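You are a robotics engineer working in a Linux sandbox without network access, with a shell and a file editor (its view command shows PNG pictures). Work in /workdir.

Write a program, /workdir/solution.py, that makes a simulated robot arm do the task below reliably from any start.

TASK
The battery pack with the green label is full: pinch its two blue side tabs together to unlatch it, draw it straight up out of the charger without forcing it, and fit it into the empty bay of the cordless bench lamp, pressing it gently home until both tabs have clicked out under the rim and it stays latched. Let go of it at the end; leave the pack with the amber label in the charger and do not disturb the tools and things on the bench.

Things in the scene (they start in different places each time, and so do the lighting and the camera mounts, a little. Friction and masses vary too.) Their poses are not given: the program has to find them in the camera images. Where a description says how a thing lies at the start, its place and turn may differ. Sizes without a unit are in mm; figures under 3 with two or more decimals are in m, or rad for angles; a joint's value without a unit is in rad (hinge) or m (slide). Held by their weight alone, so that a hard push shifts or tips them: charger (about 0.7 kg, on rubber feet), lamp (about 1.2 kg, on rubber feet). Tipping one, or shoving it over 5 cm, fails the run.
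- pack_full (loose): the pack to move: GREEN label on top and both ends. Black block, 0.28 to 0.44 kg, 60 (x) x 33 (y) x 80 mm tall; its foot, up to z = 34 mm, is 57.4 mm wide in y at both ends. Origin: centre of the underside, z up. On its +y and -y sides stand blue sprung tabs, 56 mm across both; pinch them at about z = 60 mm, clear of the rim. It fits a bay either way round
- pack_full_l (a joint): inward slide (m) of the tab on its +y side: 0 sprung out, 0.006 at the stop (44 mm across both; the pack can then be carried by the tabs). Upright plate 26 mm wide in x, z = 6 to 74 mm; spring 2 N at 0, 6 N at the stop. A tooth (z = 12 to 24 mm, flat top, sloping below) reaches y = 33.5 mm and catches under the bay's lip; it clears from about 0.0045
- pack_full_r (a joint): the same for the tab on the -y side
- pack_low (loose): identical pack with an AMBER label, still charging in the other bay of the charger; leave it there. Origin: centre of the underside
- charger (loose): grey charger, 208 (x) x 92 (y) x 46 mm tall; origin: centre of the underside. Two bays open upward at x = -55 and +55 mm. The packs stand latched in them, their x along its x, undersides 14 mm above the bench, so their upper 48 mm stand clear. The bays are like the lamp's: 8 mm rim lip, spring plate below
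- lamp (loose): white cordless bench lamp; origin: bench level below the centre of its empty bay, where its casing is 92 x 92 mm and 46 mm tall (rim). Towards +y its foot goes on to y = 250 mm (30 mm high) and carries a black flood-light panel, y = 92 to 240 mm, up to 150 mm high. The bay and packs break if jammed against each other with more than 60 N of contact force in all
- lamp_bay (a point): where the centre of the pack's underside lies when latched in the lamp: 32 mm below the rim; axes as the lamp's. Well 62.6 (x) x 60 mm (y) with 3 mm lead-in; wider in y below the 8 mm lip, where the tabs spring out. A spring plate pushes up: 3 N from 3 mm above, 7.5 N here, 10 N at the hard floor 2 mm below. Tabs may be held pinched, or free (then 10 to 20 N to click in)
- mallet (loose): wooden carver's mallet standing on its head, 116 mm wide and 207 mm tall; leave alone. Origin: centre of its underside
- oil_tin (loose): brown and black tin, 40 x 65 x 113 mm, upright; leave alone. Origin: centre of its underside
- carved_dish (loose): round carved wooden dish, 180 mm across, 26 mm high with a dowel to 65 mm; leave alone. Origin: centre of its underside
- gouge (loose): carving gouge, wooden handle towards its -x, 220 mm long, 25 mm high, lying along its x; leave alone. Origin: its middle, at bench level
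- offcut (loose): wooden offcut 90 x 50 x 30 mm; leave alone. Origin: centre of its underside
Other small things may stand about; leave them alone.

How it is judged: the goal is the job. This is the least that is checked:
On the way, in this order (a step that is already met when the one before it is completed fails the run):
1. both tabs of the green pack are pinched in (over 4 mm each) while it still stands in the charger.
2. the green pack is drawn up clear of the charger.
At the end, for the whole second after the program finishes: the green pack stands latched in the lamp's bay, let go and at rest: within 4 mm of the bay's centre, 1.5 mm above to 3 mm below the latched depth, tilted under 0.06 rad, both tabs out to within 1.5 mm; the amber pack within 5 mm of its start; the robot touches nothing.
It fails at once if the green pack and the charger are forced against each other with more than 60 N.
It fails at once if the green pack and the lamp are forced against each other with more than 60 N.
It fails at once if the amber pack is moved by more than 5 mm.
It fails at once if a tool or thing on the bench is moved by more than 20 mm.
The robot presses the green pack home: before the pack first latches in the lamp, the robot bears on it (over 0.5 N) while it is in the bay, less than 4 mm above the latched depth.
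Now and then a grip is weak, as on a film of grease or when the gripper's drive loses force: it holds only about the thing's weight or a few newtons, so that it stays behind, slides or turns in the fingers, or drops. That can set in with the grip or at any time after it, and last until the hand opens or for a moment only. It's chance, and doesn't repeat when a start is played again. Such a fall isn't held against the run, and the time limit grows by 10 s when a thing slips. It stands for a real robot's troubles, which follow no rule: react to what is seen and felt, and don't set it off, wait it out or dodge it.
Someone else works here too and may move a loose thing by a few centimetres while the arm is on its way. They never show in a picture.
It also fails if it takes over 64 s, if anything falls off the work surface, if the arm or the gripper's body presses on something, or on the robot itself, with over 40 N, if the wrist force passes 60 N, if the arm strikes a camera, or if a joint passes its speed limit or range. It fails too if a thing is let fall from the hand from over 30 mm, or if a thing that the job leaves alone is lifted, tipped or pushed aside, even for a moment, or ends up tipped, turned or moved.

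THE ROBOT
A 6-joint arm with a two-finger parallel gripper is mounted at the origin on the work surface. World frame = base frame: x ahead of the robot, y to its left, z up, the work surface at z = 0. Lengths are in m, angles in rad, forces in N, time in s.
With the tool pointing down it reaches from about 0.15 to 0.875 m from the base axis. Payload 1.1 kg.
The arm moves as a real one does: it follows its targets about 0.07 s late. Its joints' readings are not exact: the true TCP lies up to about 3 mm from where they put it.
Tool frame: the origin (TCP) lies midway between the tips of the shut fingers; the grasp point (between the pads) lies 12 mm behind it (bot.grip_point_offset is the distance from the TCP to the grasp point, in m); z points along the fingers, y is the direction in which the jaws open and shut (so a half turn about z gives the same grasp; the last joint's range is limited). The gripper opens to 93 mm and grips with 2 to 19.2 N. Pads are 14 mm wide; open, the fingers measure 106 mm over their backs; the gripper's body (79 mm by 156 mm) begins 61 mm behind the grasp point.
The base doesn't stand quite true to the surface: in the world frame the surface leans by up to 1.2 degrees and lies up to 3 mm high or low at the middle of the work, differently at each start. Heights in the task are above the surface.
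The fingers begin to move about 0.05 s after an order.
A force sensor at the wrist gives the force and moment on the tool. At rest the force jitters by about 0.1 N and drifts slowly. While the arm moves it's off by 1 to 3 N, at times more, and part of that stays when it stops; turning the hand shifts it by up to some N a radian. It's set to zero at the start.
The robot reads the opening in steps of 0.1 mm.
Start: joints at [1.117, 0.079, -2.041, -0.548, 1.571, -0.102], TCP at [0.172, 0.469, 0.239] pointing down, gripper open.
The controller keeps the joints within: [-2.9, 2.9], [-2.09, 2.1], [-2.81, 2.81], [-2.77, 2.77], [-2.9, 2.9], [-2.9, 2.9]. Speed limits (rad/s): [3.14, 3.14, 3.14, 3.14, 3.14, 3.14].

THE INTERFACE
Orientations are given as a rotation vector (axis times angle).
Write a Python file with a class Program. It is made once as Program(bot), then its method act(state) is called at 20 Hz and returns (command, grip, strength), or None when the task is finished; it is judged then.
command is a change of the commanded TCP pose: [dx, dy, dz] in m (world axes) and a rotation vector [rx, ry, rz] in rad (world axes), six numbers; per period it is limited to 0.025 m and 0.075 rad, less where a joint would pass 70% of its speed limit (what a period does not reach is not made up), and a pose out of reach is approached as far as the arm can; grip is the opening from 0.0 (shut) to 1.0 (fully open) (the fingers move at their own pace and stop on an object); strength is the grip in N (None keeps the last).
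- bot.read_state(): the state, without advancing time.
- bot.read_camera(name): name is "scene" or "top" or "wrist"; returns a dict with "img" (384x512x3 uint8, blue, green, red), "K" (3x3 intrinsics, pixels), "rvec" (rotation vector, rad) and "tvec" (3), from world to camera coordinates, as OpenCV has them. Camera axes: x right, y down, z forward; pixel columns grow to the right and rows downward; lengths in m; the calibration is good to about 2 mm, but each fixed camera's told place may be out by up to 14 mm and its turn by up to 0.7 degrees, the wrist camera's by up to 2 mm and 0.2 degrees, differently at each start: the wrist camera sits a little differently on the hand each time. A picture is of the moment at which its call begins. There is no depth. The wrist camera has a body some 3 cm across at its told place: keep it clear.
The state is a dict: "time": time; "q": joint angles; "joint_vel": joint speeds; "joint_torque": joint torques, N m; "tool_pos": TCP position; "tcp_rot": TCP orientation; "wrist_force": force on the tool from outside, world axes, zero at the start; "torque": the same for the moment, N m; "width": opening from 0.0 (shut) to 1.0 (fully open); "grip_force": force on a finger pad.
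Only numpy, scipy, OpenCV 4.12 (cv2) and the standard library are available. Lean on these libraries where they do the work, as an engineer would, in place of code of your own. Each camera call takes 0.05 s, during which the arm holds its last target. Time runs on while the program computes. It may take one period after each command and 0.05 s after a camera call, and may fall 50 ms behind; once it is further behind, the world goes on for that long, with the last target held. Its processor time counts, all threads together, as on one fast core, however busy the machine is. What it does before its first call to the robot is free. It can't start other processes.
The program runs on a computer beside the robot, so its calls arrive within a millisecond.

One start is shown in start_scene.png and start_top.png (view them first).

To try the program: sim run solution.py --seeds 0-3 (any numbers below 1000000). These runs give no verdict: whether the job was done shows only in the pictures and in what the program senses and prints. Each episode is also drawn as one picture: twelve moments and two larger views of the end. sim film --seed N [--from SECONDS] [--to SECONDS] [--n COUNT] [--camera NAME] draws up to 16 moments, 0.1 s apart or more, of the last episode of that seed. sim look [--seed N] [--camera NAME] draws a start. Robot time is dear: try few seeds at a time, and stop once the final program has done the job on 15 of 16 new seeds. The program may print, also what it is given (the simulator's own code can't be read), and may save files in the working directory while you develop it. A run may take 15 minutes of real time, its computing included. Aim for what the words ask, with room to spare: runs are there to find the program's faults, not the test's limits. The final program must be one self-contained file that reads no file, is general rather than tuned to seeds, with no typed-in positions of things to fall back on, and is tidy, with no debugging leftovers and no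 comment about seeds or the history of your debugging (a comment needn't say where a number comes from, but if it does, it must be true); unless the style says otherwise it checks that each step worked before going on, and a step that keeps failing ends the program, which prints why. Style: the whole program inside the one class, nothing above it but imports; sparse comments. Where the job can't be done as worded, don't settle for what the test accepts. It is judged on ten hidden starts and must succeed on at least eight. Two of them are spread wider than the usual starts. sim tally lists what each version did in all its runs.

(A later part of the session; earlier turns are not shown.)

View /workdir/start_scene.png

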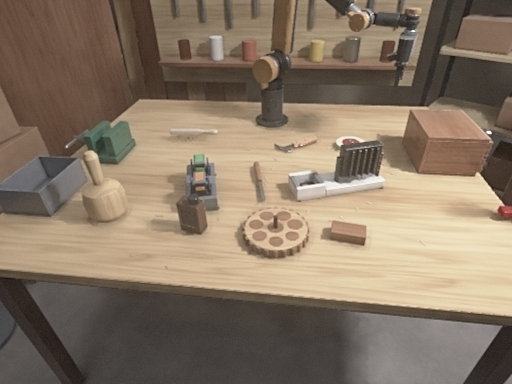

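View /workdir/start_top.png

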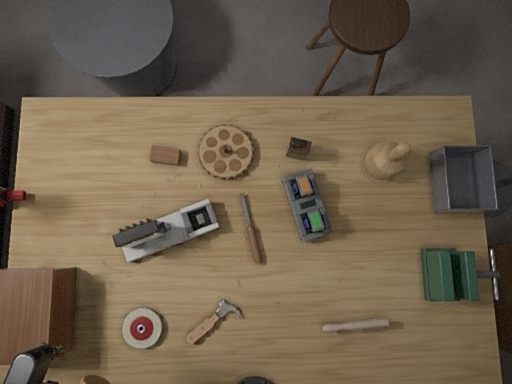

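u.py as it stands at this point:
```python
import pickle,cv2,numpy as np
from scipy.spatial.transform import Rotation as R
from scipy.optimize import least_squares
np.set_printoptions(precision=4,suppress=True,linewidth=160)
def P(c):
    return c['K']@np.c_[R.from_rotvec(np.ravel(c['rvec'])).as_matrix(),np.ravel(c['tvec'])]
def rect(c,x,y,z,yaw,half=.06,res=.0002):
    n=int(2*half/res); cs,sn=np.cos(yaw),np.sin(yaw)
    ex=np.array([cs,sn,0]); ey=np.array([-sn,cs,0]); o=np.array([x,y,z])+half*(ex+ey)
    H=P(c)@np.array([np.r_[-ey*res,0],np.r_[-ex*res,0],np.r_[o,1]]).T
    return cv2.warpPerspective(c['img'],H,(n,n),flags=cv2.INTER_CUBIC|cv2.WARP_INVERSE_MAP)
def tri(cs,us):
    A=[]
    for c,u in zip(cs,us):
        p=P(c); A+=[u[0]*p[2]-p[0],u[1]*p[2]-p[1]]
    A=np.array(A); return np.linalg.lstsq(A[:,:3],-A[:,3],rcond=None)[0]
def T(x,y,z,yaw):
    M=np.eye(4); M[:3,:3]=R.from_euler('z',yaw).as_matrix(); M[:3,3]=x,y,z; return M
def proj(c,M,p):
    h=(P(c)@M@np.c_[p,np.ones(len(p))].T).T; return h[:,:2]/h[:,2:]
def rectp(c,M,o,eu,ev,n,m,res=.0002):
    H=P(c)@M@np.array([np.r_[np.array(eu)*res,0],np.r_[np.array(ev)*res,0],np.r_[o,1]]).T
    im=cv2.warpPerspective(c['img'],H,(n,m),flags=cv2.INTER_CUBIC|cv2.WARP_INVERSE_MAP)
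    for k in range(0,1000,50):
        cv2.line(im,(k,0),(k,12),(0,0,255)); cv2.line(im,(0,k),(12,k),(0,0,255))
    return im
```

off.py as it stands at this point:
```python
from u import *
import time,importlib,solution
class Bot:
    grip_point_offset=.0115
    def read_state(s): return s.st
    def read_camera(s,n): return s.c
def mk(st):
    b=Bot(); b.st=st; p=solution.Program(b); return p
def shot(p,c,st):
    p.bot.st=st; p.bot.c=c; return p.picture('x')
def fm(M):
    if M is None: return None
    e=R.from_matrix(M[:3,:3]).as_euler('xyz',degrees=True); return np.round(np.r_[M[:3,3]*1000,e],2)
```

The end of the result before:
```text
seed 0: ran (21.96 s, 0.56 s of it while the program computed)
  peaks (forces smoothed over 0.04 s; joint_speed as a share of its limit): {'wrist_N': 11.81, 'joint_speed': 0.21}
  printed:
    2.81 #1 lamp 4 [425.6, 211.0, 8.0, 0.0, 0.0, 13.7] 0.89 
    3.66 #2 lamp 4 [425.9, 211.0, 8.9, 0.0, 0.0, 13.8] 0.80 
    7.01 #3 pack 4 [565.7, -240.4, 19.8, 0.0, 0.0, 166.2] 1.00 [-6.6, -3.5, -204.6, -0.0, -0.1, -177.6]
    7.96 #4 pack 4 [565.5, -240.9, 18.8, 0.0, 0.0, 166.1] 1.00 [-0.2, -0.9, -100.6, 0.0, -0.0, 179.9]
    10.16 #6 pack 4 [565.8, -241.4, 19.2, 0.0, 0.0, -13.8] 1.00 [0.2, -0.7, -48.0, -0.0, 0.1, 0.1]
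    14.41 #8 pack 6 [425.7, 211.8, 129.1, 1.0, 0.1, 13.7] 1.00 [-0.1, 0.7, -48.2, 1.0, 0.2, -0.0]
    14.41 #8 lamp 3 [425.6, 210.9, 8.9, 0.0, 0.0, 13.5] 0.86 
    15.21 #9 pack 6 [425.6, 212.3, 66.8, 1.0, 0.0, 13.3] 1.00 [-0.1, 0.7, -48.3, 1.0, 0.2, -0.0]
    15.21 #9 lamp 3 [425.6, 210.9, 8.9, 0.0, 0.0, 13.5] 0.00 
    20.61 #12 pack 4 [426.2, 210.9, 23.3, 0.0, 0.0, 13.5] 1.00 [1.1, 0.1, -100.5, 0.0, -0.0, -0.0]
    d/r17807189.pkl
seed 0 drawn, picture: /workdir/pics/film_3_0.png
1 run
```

```bash
cd /workdir; cat > show.py <<'E'
from u import *
import sys
pics,tr=pickle.load(open(sys.argv[1],'rb'))
if sys.argv[2]=='p':
    idx=[int(a) for a in sys.argv[3:]] or range(len(pics))
    im=[cv2.putText(pics[i][1]['img'].copy(),'#%d %.2f'%(i,pics[i][2]['time']),(5,20),0,.6,(0,0,255),2) for i in idx]
    while len(im)%3: im.append(im[0]*0)
    cv2.imwrite('m.png',np.vstack([np.hstack(im[i:i+3]) for i in range(0,len(im),3)]))
else:
    a,b=float(sys.argv[3]),float(sys.argv[4]); k=int(sys.argv[5]) if len(sys.argv)>5 else 1
    for st,tg,op,n in tr[::k]:
        if a<=st['time']<=b: print('%.2f'%st['time'],np.round(st['tool_pos']*1000,1),np.round((tg[:3,3]-st['tool_pos'])*1000,1),'F',np.round(st['wrist_force'],1),'w %.1f/%.0f g %.1f'%(st['width']*93,op*1000,st['grip_force']),n)
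E
python3 show.py d/r17807189.pkl p 2 4 5 6 7 8 9 10 11 12; python3 show.py d/r17807189.pkl t 8.6 11.6;  python3 show.py d/r17807189.pkl t 15.4 20
```

View /workdir/m.png

```text
8.61 [ 565.2 -240.5   73. ] [ 0.3 -0.4 -6. ] F [ 3.7 -5.7 -1.1] w 76.0/76 g 0.0 take/move
8.66 [ 565.1 -240.5   69.4] [ 0.3 -0.4 -3.1] F [ 3.7 -5.9 -1. ] w 76.0/76 g 0.0 take/move
8.71 [ 565.1 -240.5   67.1] [ 0.4 -0.4 -0.7] F [ 3.8 -5.4  0.1] w 76.0/76 g 0.0 take/move/wait
8.76 [ 565.1 -240.5   66.1] [ 0.3 -0.4  0.3] F [ 4.2 -4.5 -0.3] w 76.0/76 g 0.0 take/move/wait
8.81 [ 565.3 -240.6   66.1] [ 0.2 -0.3  0.2] F [ 3.9 -4.9  0.1] w 76.0/76 g 0.0 take/move/wait
8.86 [ 565.3 -240.6   66.1] [ 0.1 -0.3  0.2] F [ 3.8 -4.8 -0.3] w 76.0/76 g 0.0 take/move/wait
8.91 [ 565.3 -240.6   66.1] [ 0.1 -0.3  0.2] F [ 3.7 -4.9 -0. ] w 76.0/76 g 0.0 take/move/wait
8.96 [ 565.3 -240.6   66.1] [ 0.1 -0.3  0.2] F [ 4.  -4.9  0. ] w 76.0/76 g 0.0 take/tare
9.01 [ 565.3 -240.6   66.1] [ 0.1 -0.2  0.2] F [ 3.8 -4.7  0. ] w 76.0/76 g 0.0 take/tare
9.06 [ 565.3 -240.6   66.1] [ 0.1 -0.3  0.2] F [ 3.7 -4.7 -0. ] w 76.0/76 g 0.0 take/tare
9.11 [ 565.3 -240.6   66.1] [ 0.1 -0.3  0.2] F [ 3.6 -4.9  0. ] w 76.0/36 g 0.0 take
9.21 [ 565.3 -240.6   66.1] [ 0.1 -0.3  0.2] F [ 3.6 -5.  -0.1] w 76.0/36 g 0.0 take
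9.26 [ 565.3 -240.6   66.1] [ 0.1 -0.3  0.2] F [ 3.6 -4.9  0. ] w 69.6/36 g 0.0 take
9.31 [ 565.3 -240.6   66.1] [ 0.1 -0.2  0.2] F [ 3.8 -5.   0. ] w 57.7/36 g 0.0 take
9.36 [ 565.5 -240.6   66.4] [-0.1 -0.2 -0. ] F [ 3.  -4.4  3.3] w 44.9/36 g 5.8 take
9.41 [ 565.6 -240.7   66.9] [-0.2 -0.2 -0.5] F [ 1.8 -4.   3.7] w 41.5/36 g 19.2 take
9.46 [ 565.7 -240.7   67.1] [-0.3 -0.2 -0.8] F [ 2.4 -4.1  2.8] w 41.5/36 g 19.2 take
9.51 [ 565.7 -240.7   67.2] [-0.3 -0.2 -0.8] F [ 2.3 -3.9  2.5] w 41.5/36 g 19.2 take
9.56 [ 565.7 -240.7   67.2] [-0.3 -0.2 -0.8] F [ 2.5 -3.8  2.8] w 41.5/36 g 19.2 take
9.61 [ 565.7 -240.7   67.2] [-0.3 -0.2 -0.8] F [ 2.4 -4.2  2.7] w 41.5/36 g 19.2 take
9.66 [ 565.7 -240.7   67.2] [-0.3 -0.2 -0.8] F [ 2.3 -4.3  2.7] w 41.5/36 g 19.2 take
9.71 [ 565.7 -240.7   67.2] [-0.3 -0.2 -0.8] F [ 2.4 -4.   2.6] w 41.5/36 g 19.2 take
9.76 [ 565.7 -240.7   67.2] [-0.3 -0.2 -0.8] F [ 2.2 -4.3  2.8] w 41.5/36 g 19.2 take
9.81 [ 565.7 -240.7   67.2] [-0.3 -0.2 -0.8] F [ 2.3 -4.3  2.8] w 41.5/36 g 19.2 take
9.86 [ 565.7 -240.7   67.2] [-0.3 -0.2 -0.8] F [ 2.1 -4.2  2.6] w 41.5/36 g 19.2 take
9.91 [ 565.7 -240.7   67.2] [-0.3 -0.2 -0.8] F [ 2.4 -4.4  2.8] w 41.5/36 g 19.2 take
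9.96 [ 565.7 -240.7   67.2] [-0.3 -0.2 -0.8] F [ 2.7 -4.4  2.9] w 41.5/36 g 19.2 take
10.01 [ 565.7 -240.7   67.2] [-0.2 -0.2 -0.8] F [ 2.6 -4.4  2.9] w 41.5/36 g 19.2 take
10.06 [ 565.7 -240.7   67.2] [-0.2 -0.2 -0.8] F [ 3.  -4.1  2.9] w 41.5/36 g 19.2 take
10.11 [ 565.7 -240.7   67.2] [-0.2 -0.2 -0.8] F [ 2.4 -4.3  2.9] w 41.5/36 g 19.2 take
10.16 [ 565.7 -240.7   67.2] [-0.2 -0.2  0.2] F [ 2.7 -4.3  2.9] w 41.5/36 g 19.2 take
10.26 [ 565.6 -240.7   67.2] [-0.2 -0.2  1.2] F [ 2.7 -4.5  2.4] w 41.5/36 g 19.2 take
10.31 [ 565.6 -240.6   67.6] [-0.1 -0.2  1.7] F [ 3.7 -5.4  1.8] w 41.5/36 g 19.2 take
10.36 [ 565.5 -240.6   68.4] [-0.  -0.3  1.9] F [ 4.5 -5.8  0.9] w 41.5/36 g 19.2 take
10.41 [ 565.3 -240.5   69.2] [ 0.1 -0.4  2.1] F [ 4. -5. -0.] w 41.5/36 g 19.2 take
10.46 [ 564.9 -240.3   69.7] [ 0.6 -0.6  2.6] F [ 4.1 -4.8 -3.1] w 41.4/36 g 19.1 take
10.51 [ 564.4 -240.1   70. ] [ 1.  -0.8  5.4] F [ 3.7 -4.8 -3.6] w 41.4/36 g 19.1 take
10.56 [ 564.3 -240.    70.8] [ 1.1 -0.9  7.5] F [ 4.  -4.9 -3.9] w 41.4/36 g 19.1 take
10.61 [ 564.1 -239.9   72.7] [ 1.3 -1.   8.7] F [ 5.2 -5.8 -4.7] w 41.4/36 g 19.1 take
10.66 [ 564.2 -239.9   75.8] [ 1.2 -0.9  8.6] F [ 5.1 -5.8 -3.5] w 41.4/36 g 19.1 take
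10.71 [ 564.4 -240.1   79.3] [ 1.1 -0.8  8. ] F [ 3.8 -5.4 -3. ] w 41.4/36 g 19.1 take
10.76 [ 564.6 -240.2   82.8] [ 0.8 -0.6  7.5] F [ 3.1 -5.5 -2.8] w 41.4/36 g 19.1 take
10.81 [ 564.9 -240.4   86.3] [ 0.6 -0.5  7.1] F [ 3.4 -5.6 -3.3] w 41.4/36 g 19.1 take
10.86 [ 565.  -240.5   89.6] [ 0.4 -0.4  6.8] F [ 3.5 -5.3 -3.6] w 41.4/36 g 19.1 take
10.91 [ 565.1 -240.5   92.7] [ 0.3 -0.4  6.6] F [ 4.6 -5.2 -3.7] w 41.4/36 g 19.1 take
10.96 [ 565.2 -240.6   95.8] [ 0.2 -0.3  6.6] F [ 4.5 -4.8 -4. ] w 41.4/36 g 19.1 take
11.01 [ 565.3 -240.6   98.8] [ 0.2 -0.3  6.5] F [ 3.8 -5.  -3.7] w 41.4/36 g 19.1 take
11.06 [ 565.3 -240.6  101.8] [ 0.1 -0.3  6.5] F [ 4.2 -4.8 -3.5] w 41.4/36 g 19.1 take
11.11 [ 565.4 -240.6  104.9] [ 0.1 -0.2  4.9] F [ 3.6 -5.4 -4. ] w 41.4/36 g 19.1 carry/rise/move
11.16 [ 565.4 -240.7  107.9] [ 0.  -0.2  6.2] F [ 2.9 -4.3 -3.6] w 41.4/36 g 19.1 carry/rise/move
11.21 [ 565.6 -240.7  110.3] [-0.1 -0.1 10.3] F [ 3.7 -4.3 -4.2] w 41.4/36 g 19.1 carry/rise/move
11.26 [ 565.1 -240.5  113. ] [ 0.3 -0.4 15.9] F [ 3.3 -5.5 -4.4] w 41.4/36 g 19.1 carry/rise/move
11.31 [ 564.6 -240.2  117.8] [ 0.8 -0.6 20.4] F [ 3.3 -5.5 -4.7] w 41.4/36 g 19.1 carry/rise/move
11.36 [ 564.6 -240.2  125.2] [ 0.9 -0.6 22.1] F [ 3.3 -5.4 -4.3] w 41.4/36 g 19.1 carry/rise/move
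11.41 [ 564.9 -240.4  134.5] [ 0.6 -0.5 21.2] F [ 4.4 -6.2 -5.2] w 41.4/36 g 19.1 carry/rise/move
11.46 [ 565.3 -240.6  144.4] [ 0.2 -0.3 17.9] F [ 4.4 -5.5 -4.2] w 41.4/36 g 19.1 carry/rise/move
11.51 [ 565.6 -240.8  153.7] [-0.2 -0.1 12.8] F [ 4.  -4.9 -4.3] w 41.4/36 g 19.1 carry/rise/move
11.56 [ 565.9 -241.   161.6] [-0.5  0.1  6.4] F [ 3.1 -5.2 -2.2] w 41.4/36 g 19.1 carry/rise/move
15.41 [426.3 212.  114.5] [-1.1 -0.5 -6.5] F [ 3.6 -3.1 -2.1] w 41.4/36 g 19.1 insert/move
15.46 [426.1 212.  112.1] [-0.9 -0.5 -4.1] F [ 3.9 -2.  -2.9] w 41.4/36 g 19.1 insert/move/wait
15.51 [425.4 211.7 109.6] [-0.3 -0.2 -1.7] F [ 3.3 -2.9 -4. ] w 41.4/36 g 19.1 insert/move/wait
15.56 [425.  211.6 108.4] [ 0.2 -0.1 -0.5] F [ 3.1 -3.3 -3.9] w 41.4/36 g 19.1 insert/move/wait
15.61 [425.1 211.6 108.3] [ 0.1 -0.1 -0.4] F [ 3.5 -2.9 -3.6] w 41.4/36 g 19.1 insert/move/wait
15.66 [425.2 211.6 108.4] [ 0.  -0.1 -0.4] F [ 3.7 -2.8 -3.8] w 41.4/36 g 19.1 insert/move/wait
15.71 [425.2 211.6 108.4] [ 0.  -0.1 -0.4] F [ 3.7 -2.5 -3.4] w 41.4/36 g 19.1 insert/tare
15.76 [425.2 211.6 108.4] [ 0.  -0.1 -0.4] F [ 3.8 -2.7 -3.4] w 41.4/36 g 19.1 insert/tare
15.81 [425.2 211.6 108.4] [ 0.  -0.1 -0.4] F [ 3.6 -3.  -3.5] w 41.4/36 g 19.1 insert/tare
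15.86 [425.2 211.6 108.4] [ 0.  -0.1 -1.4] F [ 3.5 -2.8 -3.6] w 41.4/36 g 19.1 insert
15.91 [425.2 211.6 108.4] [-0.  -0.1 -2.4] F [ 3.4 -2.4 -3.6] w 41.4/36 g 19.1 insert
15.96 [425.5 211.7 108.1] [-0.3 -0.3 -3.2] F [ 3.6 -2.5 -3.4] w 41.4/36 g 19.1 insert
16.01 [425.7 211.8 107.4] [-0.6 -0.3 -3.4] F [ 3.4 -2.4 -2.9] w 41.4/36 g 19.1 insert
16.06 [425.7 211.8 106.2] [-0.5 -0.3 -3.3] F [ 4.  -2.9 -3.4] w 41.4/36 g 19.1 insert
16.11 [425.5 211.7 105. ] [-0.3 -0.3 -3. ] F [ 3.4 -2.7 -3.4] w 41.4/36 g 19.1 insert
16.16 [425.4 211.7 103.8] [-0.2 -0.2 -2.8] F [ 3.4 -2.5 -3.6] w 41.4/36 g 19.1 insert
16.21 [425.4 211.7 102.7] [-0.2 -0.2 -2.8] F [ 3.4 -3.  -3.7] w 41.4/36 g 19.1 insert
16.26 [425.3 211.7 101.7] [-0.2 -0.2 -2.7] F [ 3.6 -2.7 -3.5] w 41.4/36 g 19.1 insert
16.31 [425.4 211.7 100.7] [-0.2 -0.2 -2.7] F [ 3.1 -3.7 -2.2] w 41.4/36 g 19.1 insert
16.36 [425.8 211.4 100. ] [-0.7  0.  -3.1] F [ 3.4 -5.4  0.2] w 41.5/36 g 19.2 insert
16.41 [425.8 211.3  99. ] [-0.6  0.1 -3.1] F [ 3.8 -5.2 -2.5] w 41.4/36 g 19.1 insert
16.46 [425.5 211.2  97.8] [-0.4  0.2 -2.8] F [ 3.9 -5.2 -2.8] w 41.4/36 g 19.1 insert
16.51 [425.4 211.2  96.6] [-0.2  0.2 -2.6] F [ 4.1 -4.6 -3. ] w 41.4/36 g 19.1 insert
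16.56 [425.3 211.2  95.5] [-0.1  0.2 -2.6] F [ 3.9 -5.3 -3.1] w 41.4/36 g 19.1 insert
16.61 [425.3 211.2  94.6] [-0.1  0.1 -2.6] F [ 4.3 -5.3 -3.1] w 41.4/36 g 19.1 insert
16.66 [425.3 211.2  93.6] [-0.2  0.1 -2.6] F [ 4.  -5.5 -2.6] w 41.4/36 g 19.1 insert
16.71 [425.3 211.2  92.6] [-0.2 -0.  -2.7] F [ 4.2 -5.4 -2.6] w 41.4/36 g 19.1 insert
16.76 [425.3 211.2  91.6] [-0.2 -0.1 -2.7] F [ 4.  -5.7 -2.6] w 41.4/36 g 19.1 insert
16.81 [425.3 211.2  90.7] [-0.2 -0.2 -2.7] F [ 4.2 -6.  -2.5] w 41.4/36 g 19.1 insert
16.86 [425.3 211.2  89.7] [-0.1 -0.3 -2.7] F [ 4.6 -6.7 -2.3] w 41.4/36 g 19.1 insert
16.91 [425.3 211.2  88.7] [-0.1 -0.3 -2.7] F [ 4.8 -6.6 -2.5] w 41.4/36 g 19.1 insert
16.96 [425.3 211.2  87.7] [-0.1 -0.4 -2.7] F [ 4.2 -6.6 -2.7] w 41.4/36 g 19.1 insert
17.01 [425.3 211.2  86.7] [-0.1 -0.5 -2.7] F [ 4.5 -6.5 -2.5] w 41.4/36 g 19.1 insert
17.06 [425.2 211.1  85.6] [-0.  -0.5 -2.7] F [ 4.4 -6.  -2.2] w 41.4/36 g 19.1 insert
17.11 [425.2 211.1  84.6] [-0.  -0.5 -2.7] F [ 4.1 -5.3 -1.9] w 41.4/36 g 19.1 insert
17.16 [425.1 211.1  83.6] [ 0.  -0.5 -2.7] F [ 3.9 -5.  -2.4] w 41.4/36 g 19.1 insert
17.21 [425.1 211.1  82.6] [ 0.1 -0.6 -2.6] F [ 4.2 -5.2 -3.2] w 41.4/36 g 19.1 insert
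17.26 [425.1 211.1  81.6] [ 0.1 -0.6 -2.6] F [ 3.9 -5.1 -2.8] w 41.4/36 g 19.1 insert
17.31 [425.1 211.1  80.6] [ 0.1 -0.6 -2.6] F [ 3.4 -4.8 -3.2] w 41.4/36 g 19.1 insert
17.36 [425.1 211.1  79.6] [ 0.1 -0.6 -2.6] F [ 3.6 -4.9 -3.2] w 41.4/36 g 19.1 insert
17.41 [425.1 211.1  78.6] [ 0.1 -0.6 -2.6] F [ 3.9 -4.4 -3.5] w 41.4/36 g 19.1 insert
17.46 [425.1 211.1  77.6] [ 0.1 -0.6 -2.6] F [ 3.7 -4.1 -3.5] w 41.4/36 g 19.1 insert
17.51 [425.1 211.1  76.6] [ 0.1 -0.6 -2.6] F [ 3.7 -4.2 -3.7] w 41.4/36 g 19.1 insert
17.56 [425.1 211.1  75.6] [ 0.1 -0.6 -2.6] F [ 3.3 -3.7 -4. ] w 41.4/36 g 19.1 insert
17.61 [425.1 211.1  74.6] [ 0.1 -0.6 -2.1] F [ 3.5 -3.1 -3.5] w 41.4/36 g 19.1 insert
17.66 [425.3 211.1  73.9] [-0.1 -0.7 -1.7] F [ 2.5 -3.5 -0.3] w 41.5/36 g 19.2 insert
17.71 [425.5 211.2  73.4] [-0.3 -0.7 -1.7] F [ 2.  -4.2  0.5] w 41.5/36 g 19.2 insert
17.76 [425.6 211.2  73.2] [-0.4 -0.8 -1.8] F [ 2.  -3.8  1. ] w 41.5/36 g 19.2 insert
17.81 [425.7 211.2  72.9] [-0.5 -0.8 -2. ] F [ 2.1 -3.6  1.3] w 41.5/36 g 19.2 insert
17.86 [425.8 211.3  72.6] [-0.6 -0.8 -2.1] F [ 2.2 -3.2  1.5] w 41.5/36 g 19.2 insert
17.91 [425.9 211.3  72.3] [-0.7 -0.8 -2.2] F [ 2.  -3.2  2.1] w 41.5/36 g 19.2 insert
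17.96 [425.8 211.3  71.9] [-0.7 -0.8 -2.1] F [ 2.  -3.   2.9] w 41.5/36 g 19.2 insert
18.01 [425.9 211.3  71.5] [-0.7 -0.8 -2.2] F [ 1.8 -3.1  3.6] w 41.5/36 g 19.2 insert
18.06 [425.9 211.3  71.1] [-0.7 -0.8 -2.2] F [ 2.  -3.1  3.9] w 41.5/36 g 19.2 insert
18.11 [425.9 211.3  70.7] [-0.7 -0.8 -2.2] F [ 1.8 -2.8  4.6] w 41.5/36 g 19.2 insert
18.16 [425.9 211.3  70.3] [-0.8 -0.8 -2.2] F [ 1.7 -2.8  5.1] w 41.5/36 g 19.2 insert
18.21 [425.9 211.3  69.9] [-0.8 -0.8 -2.2] F [ 1.2 -2.7  5.4] w 41.7/36 g 19.2 insert
18.26 [425.9 211.3  69.6] [-0.9 -0.8 -2.2] F [ 1.3 -2.9  6.3] w 41.7/36 g 19.2 insert
18.31 [425.9 211.3  69.2] [-0.9 -0.8 -2.3] F [ 1.2 -3.2  7. ] w 41.7/36 g 19.2 insert
18.36 [426.1 211.3  69.1] [-1.1 -0.9 -2.1] F [-0.3 -3.4 10.5] w 41.7/36 g 19.2 insert/wait
18.41 [426.3 211.4  69. ] [-1.3 -0.9 -2.1] F [-0.5 -3.7 11.5] w 41.8/36 g 19.2 insert/wait
18.46 [426.4 211.4  69. ] [-1.4 -0.9 -2.1] F [-0.6 -3.7 11.4] w 41.8/36 g 19.2 insert/wait
18.51 [426.4 211.4  69. ] [-1.4 -0.9 -2.1] F [-0.6 -3.5 11.4] w 41.8/36 g 19.2 insert/wait
18.56 [426.4 211.4  69. ] [-1.4 -0.9 -2.1] F [-0.7 -3.8 11.3] w 41.8/44 g 19.2 let_go
18.66 [426.4 211.4  69. ] [-1.4 -0.9 -2.1] F [-0.3 -3.7 10.9] w 41.8/45 g 19.2 let_go
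18.71 [426.4 211.4  68.9] [-1.4 -0.9 -2. ] F [ 2.3 -2.6  7.2] w 43.4/46 g 6.8 let_go
18.76 [426.3 211.3  68.8] [-1.3 -0.9 -1.8] F [ 2.4 -2.9  7. ] w 44.5/47 g 5.9 let_go
18.81 [426.3 211.3  68.7] [-1.3 -0.9 -1.8] F [ 2.6 -2.9  7.2] w 45.6/48 g 5.6 let_go
18.86 [426.3 211.3  68.7] [-1.3 -0.9 -1.8] F [ 2.5 -2.7  7. ] w 46.5/49 g 5.3 let_go
18.91 [426.3 211.3  68.7] [-1.3 -0.9 -1.8] F [ 2.7 -2.9  6.8] w 47.6/50 g 4.9 let_go
18.96 [426.3 211.3  68.7] [-1.3 -0.9 -1.8] F [ 2.5 -3.   6.9] w 48.5/51 g 4.6 let_go
19.01 [426.3 211.3  68.7] [-1.3 -0.9 -1.8] F [ 2.5 -2.8  6.5] w 49.6/52 g 4.2 let_go
19.06 [426.3 211.3  68.7] [-1.3 -0.9 -1.8] F [ 2.4 -2.9  6.9] w 50.6/53 g 3.9 let_go
19.11 [426.3 211.3  68.7] [-1.3 -0.9 -1.8] F [ 2.7 -3.   6.8] w 51.5/54 g 3.6 let_go
19.16 [426.3 211.3  68.7] [-1.3 -0.9 -1.7] F [ 2.6 -2.8  6.5] w 52.6/55 g 3.2 let_go
19.21 [426.3 211.3  68.7] [-1.3 -0.9 -1.7] F [ 2.8 -2.7  5.7] w 53.5/56 g 2.9 let_go
19.26 [426.3 211.3  68.6] [-1.3 -0.9 -1.7] F [ 3.1 -2.4  5.1] w 54.5/57 g 2.6 let_go
19.31 [426.2 211.3  68.5] [-1.2 -0.8 -1.6] F [ 3.5 -2.5  4.5] w 55.5/58 g 2.2 let_go
19.36 [425.9 211.2  68.2] [-0.9 -0.7 -1.2] F [ 3.3 -2.8 -0.4] w 56.5/59 g 0.2 let_go
19.41 [425.1 210.8  67.4] [-0.1 -0.3 -0.4] F [ 3.1 -2.8 -0.3] w 57.4/76 g 0.0 let_go/wait
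19.46 [424.8 210.6  67. ] [ 0.2 -0.2 -0. ] F [ 3.2 -2.6  0.1] w 58.5/76 g 0.0 let_go/wait
19.51 [424.7 210.6  66.9] [ 0.3 -0.2  0.1] F [ 3.5 -2.8  0.1] w 65.3/76 g 0.0 let_go/wait
19.56 [424.7 210.5  66.8] [ 0.3 -0.1  0.1] F [ 3.7 -2.7  0.2] w 72.3/76 g 0.0 let_go/wait
19.61 [424.7 210.5  66.8] [ 0.3 -0.   0.1] F [ 3.7 -2.4 -0.1] w 74.7/76 g 0.0 let_go/wait
19.66 [424.7 210.4  66.8] [0.3 0.  0.1] F [ 3.4 -2.3  0.2] w 75.5/76 g 0.0 let_go/wait
19.71 [424.7 210.4  66.8] [0.3 0.  0.1] F [ 3.4 -2.5  0.4] w 75.9/76 g 0.0 let_go/wait
19.76 [424.7 210.4  66.8] [0.3 0.  0.2] F [ 3.6 -2.5 -0.1] w 75.9/76 g 0.0 let_go/wait
19.81 [424.7 210.4  66.8] [0.3 0.  1.6] F [ 3.9 -2.5  0.1] w 76.0/76 g 0.0 let_go/move
19.91 [424.6 210.4  66.7] [0.4 0.1 5.7] F [ 3.6 -2.7  0.3] w 76.0/76 g 0.0 let_go/move
19.96 [423.9 210.1  66.7] [ 1.2  0.4 12. ] F [ 3.5 -2.7 -0.1] w 76.0/76 g 0.0 let_go/move
```

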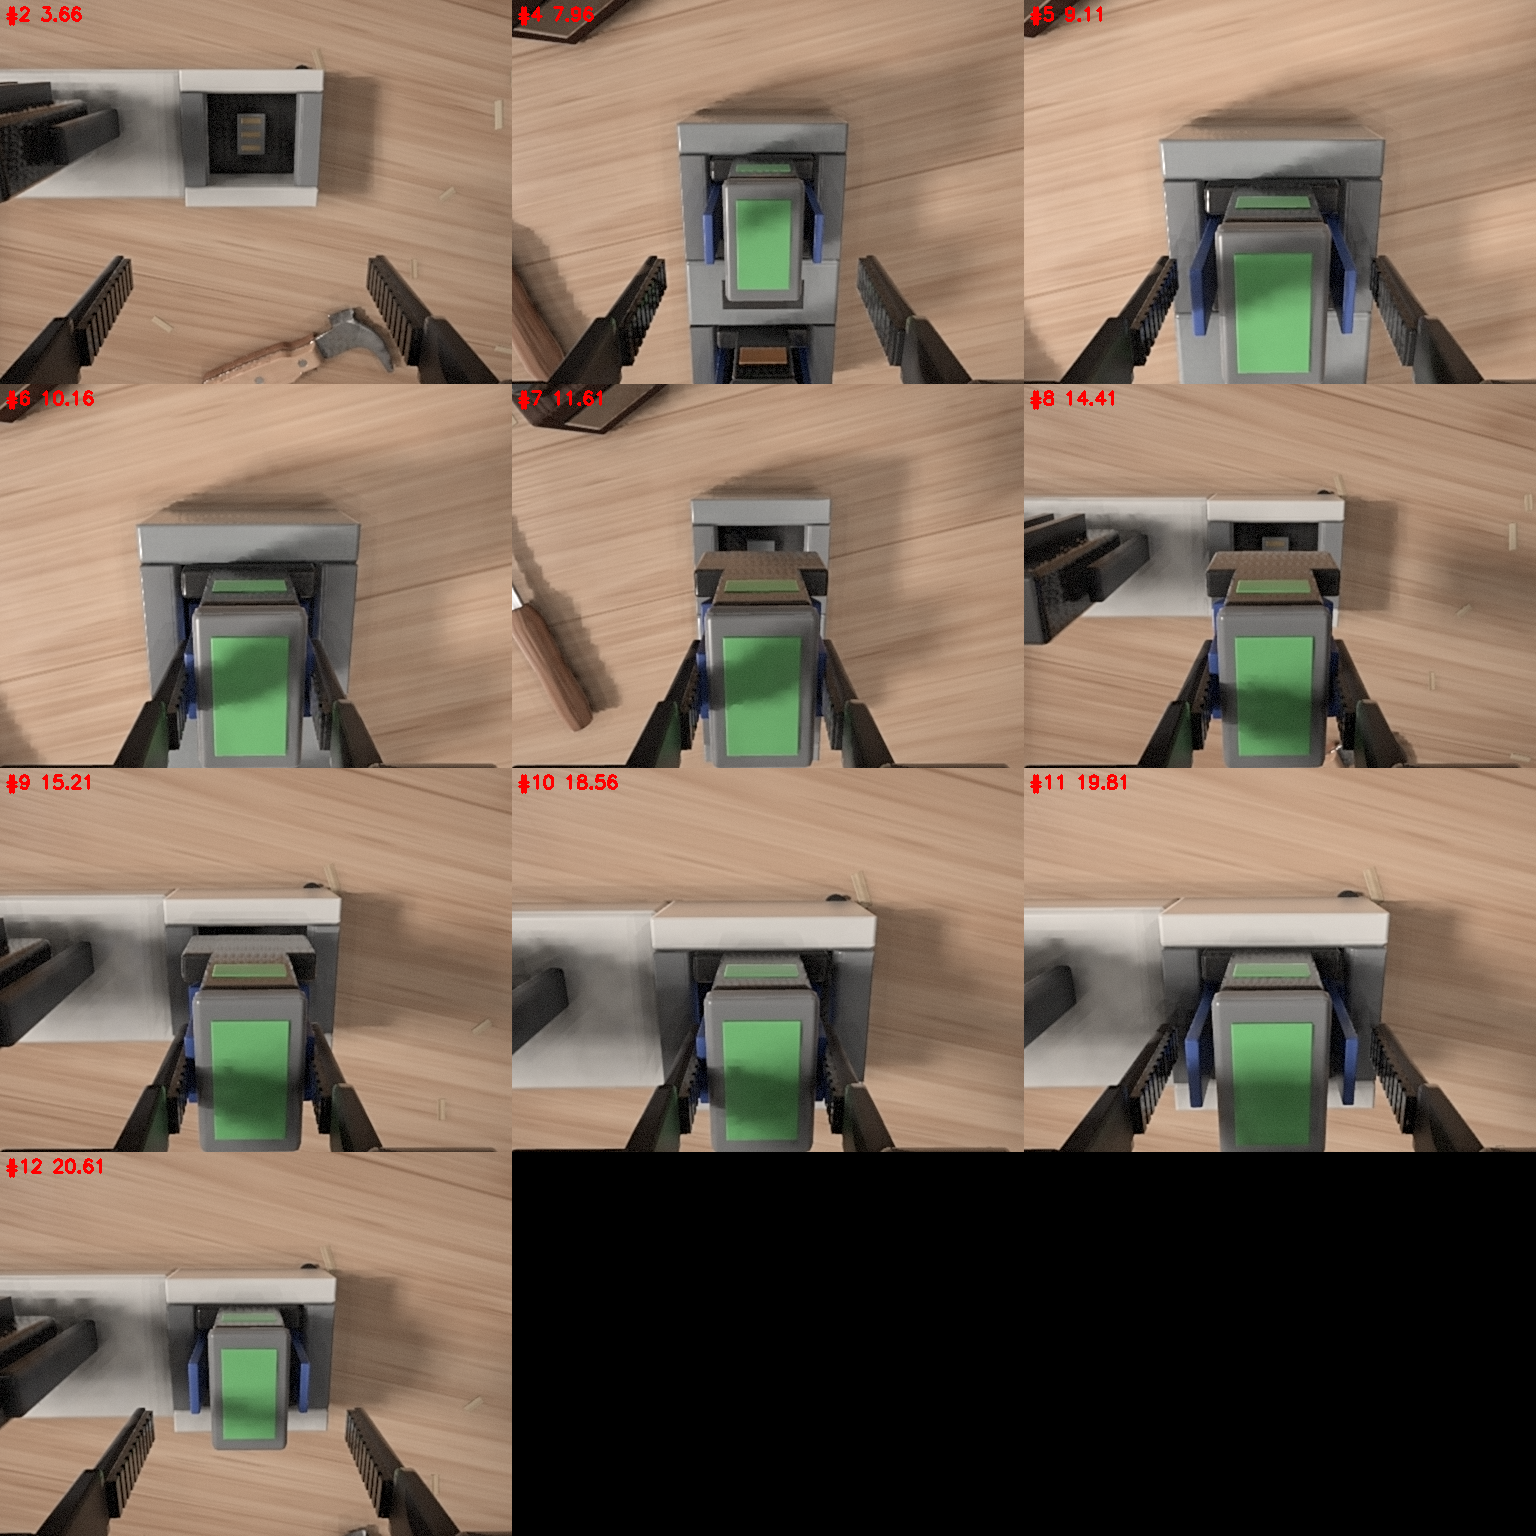

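```bash
cd /workdir; cat > t4.py <<'E'
from off import *
pics,tr=pickle.load(open('d/r17807189.pkl','rb')); p=mk(pics[0][2])
ims=[]
for i in (5,6,8,9,10,11,12):
    s=shot(p,*pics[i][1:]); M=s['tool']@p.pose((0,0,.048 if i<12 else .1),(np.pi,0,0))
    M,m=p.fit_edges(s,M,p.LABEL_EDGES,[0,1,2,3,4,5],(.004,.002,.002)); print(i,fm(M),m)
    if i in(6,8,11,12): ims.append(np.vstack([rectp(pics[i][1],M,(.0303,.04,.09),(0,-1,0),(0,0,-1),400,500),rectp(pics[i][1],M,(.05,.04,.074),(0,-1,0),(-1,0,0),400,500)]))
    v=p.plan_view(s,'blue',M@p.pose((0,0,.074)),.035,.00025)[:,100:180].mean(1); y=np.linspace(-35,35,len(v))
    print('  tabs',y[v>v[:140].max()/2].min(),y[v>v[140:].max()/2].max(),v.max())
    v=p.plan_view(s,'green',M@p.pose((.0303,0,.057),(0,np.pi/2,0)),.02,.00025); y=np.linspace(-20,20,len(v))
    a=v[:,65:95].mean(1); b=v[50:110].mean(0); print('  end',y[a>a.max()/2][[0,-1]],57-y[b>b.max()/2][[0,-1]],a.max())
cv2.imwrite('m.png',np.hstack(ims))
for i in (1,2):
    s=shot(p,*pics[i][1:]); M=T(.4257,.211,.0088,np.radians(13.7))
    print(fm(p.fit_edges(s,M,p.LAMP_EDGES,[0,1,2,3,4,5],(.003,.002))[0]))
    for e in p.LAMP_EDGES:
        a,b,n=np.array(e[:3],float)/[[1000],[1000],[1]]; o=np.linspace(-.003,.003,61)
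        from scipy.ndimage import map_coordinates,gaussian_filter1d as gf
        u=p.project(s,M,(a+(b-a)*np.linspace(0,1,40)[:,None])[:,None]+o[:,None]*n)
        g=-gf(map_coordinates(s[e[3]],u.T[::-1],order=1).mean(1),5,order=1,mode='nearest'); print('  ',e,round(o[g.argmax()]*1000,2),round(g.max()*7,1))
E
python3 t4.py
```

View /workdir/m.png

```text
5 [ 565.06 -239.69   18.31    0.93    0.49  -13.88] 1.0
  tabs -27.25 27.25 52.92633
  end [-13.    12.75] [62.25 49.25] 31.16416
6 [ 565.6  -239.97   18.92    1.      0.27  -13.88] 1.0
  tabs -21.0 21.5 27.85979
  end [-13.    12.75] [62.75 49.75] 33.810093
8 [425.72 211.8  129.14   1.     0.15  13.75] 1.0
  tabs -21.25 21.25 22.16029
  end [-12.   12.5] [63.25 53.  ] 22.721321
9 [425.61 212.3   66.81   1.     0.04  13.33] 1.0
  tabs -21.25 21.5 21.711767
  end [-12.25  12.5 ] [63.25 53.  ] 21.366243
10 [426.29 211.78  20.93   0.79  -0.03  13.41] 1.0
  tabs -21.5 21.5 21.063879
  end [-12.5  13. ] [63.75 51.5 ] 27.340462
11 [426.29 211.91  22.79   0.88  -0.23  13.45] 1.0
  tabs -27.25 27.25 35.448936
  end [-12.5   12.75] [63.5 51.5] 28.37448
12 [425.99 212.68  23.39   1.26  -0.09  13.37] 1.0
  tabs -27.5 27.5 51.32914
  end [-12.5  12.5] [65.25 51.  ] 22.503288
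[427.79 212.38  11.42   0.51  -2.13  13.57]
   ((32, -43, 46), (32, 43, 46), (-1, 0, 0), 'grey') -0.4 37.8
   ((-32, -43, 46), (-32, 43, 46), (1, 0, 0), 'grey') 0.5 19.2
   ((-26, 30, 40), (26, 30, 40), (0, -1, 0), 'grey') 0.9 19.1
   ((-26, -30, 40), (26, -30, 40), (0, 1, 0), 'grey') 0.5 33.9
   ((46, -43, 46), (46, 43, 46), (1, 0, 0), 'cool') 0.0 4.6
   ((-46, -43, 46), (-46, 43, 46), (-1, 0, 0), 'cool') -0.1 5.9
   ((-44, -46, 46), (44, -46, 46), (0, -1, 0), 'cool') 0.1 4.9
   ((-28, 46, 46), (28, 46, 46), (0, -1, 0), 'grey') -1.0 5.8
[426.91 211.39   9.87   0.12  -1.39  13.8 ]
   ((32, -43, 46), (32, 43, 46), (-1, 0, 0), 'grey') -0.3 35.6
   ((-32, -43, 46), (-32, 43, 46), (1, 0, 0), 'grey') 0.3 21.4
   ((-26, 30, 40), (26, 30, 40), (0, -1, 0), 'grey') 1.2 23.8
   ((-26, -30, 40), (26, -30, 40), (0, 1, 0), 'grey') 0.2 38.4
   ((46, -43, 46), (46, 43, 46), (1, 0, 0), 'cool') 0.2 7.6
   ((-46, -43, 46), (-46, 43, 46), (-1, 0, 0), 'cool') -0.1 7.0
   ((-44, -46, 46), (44, -46, 46), (0, -1, 0), 'cool') 0.3 5.9
   ((-28, 46, 46), (28, 46, 46), (0, -1, 0), 'grey') -0.4 6.9
```

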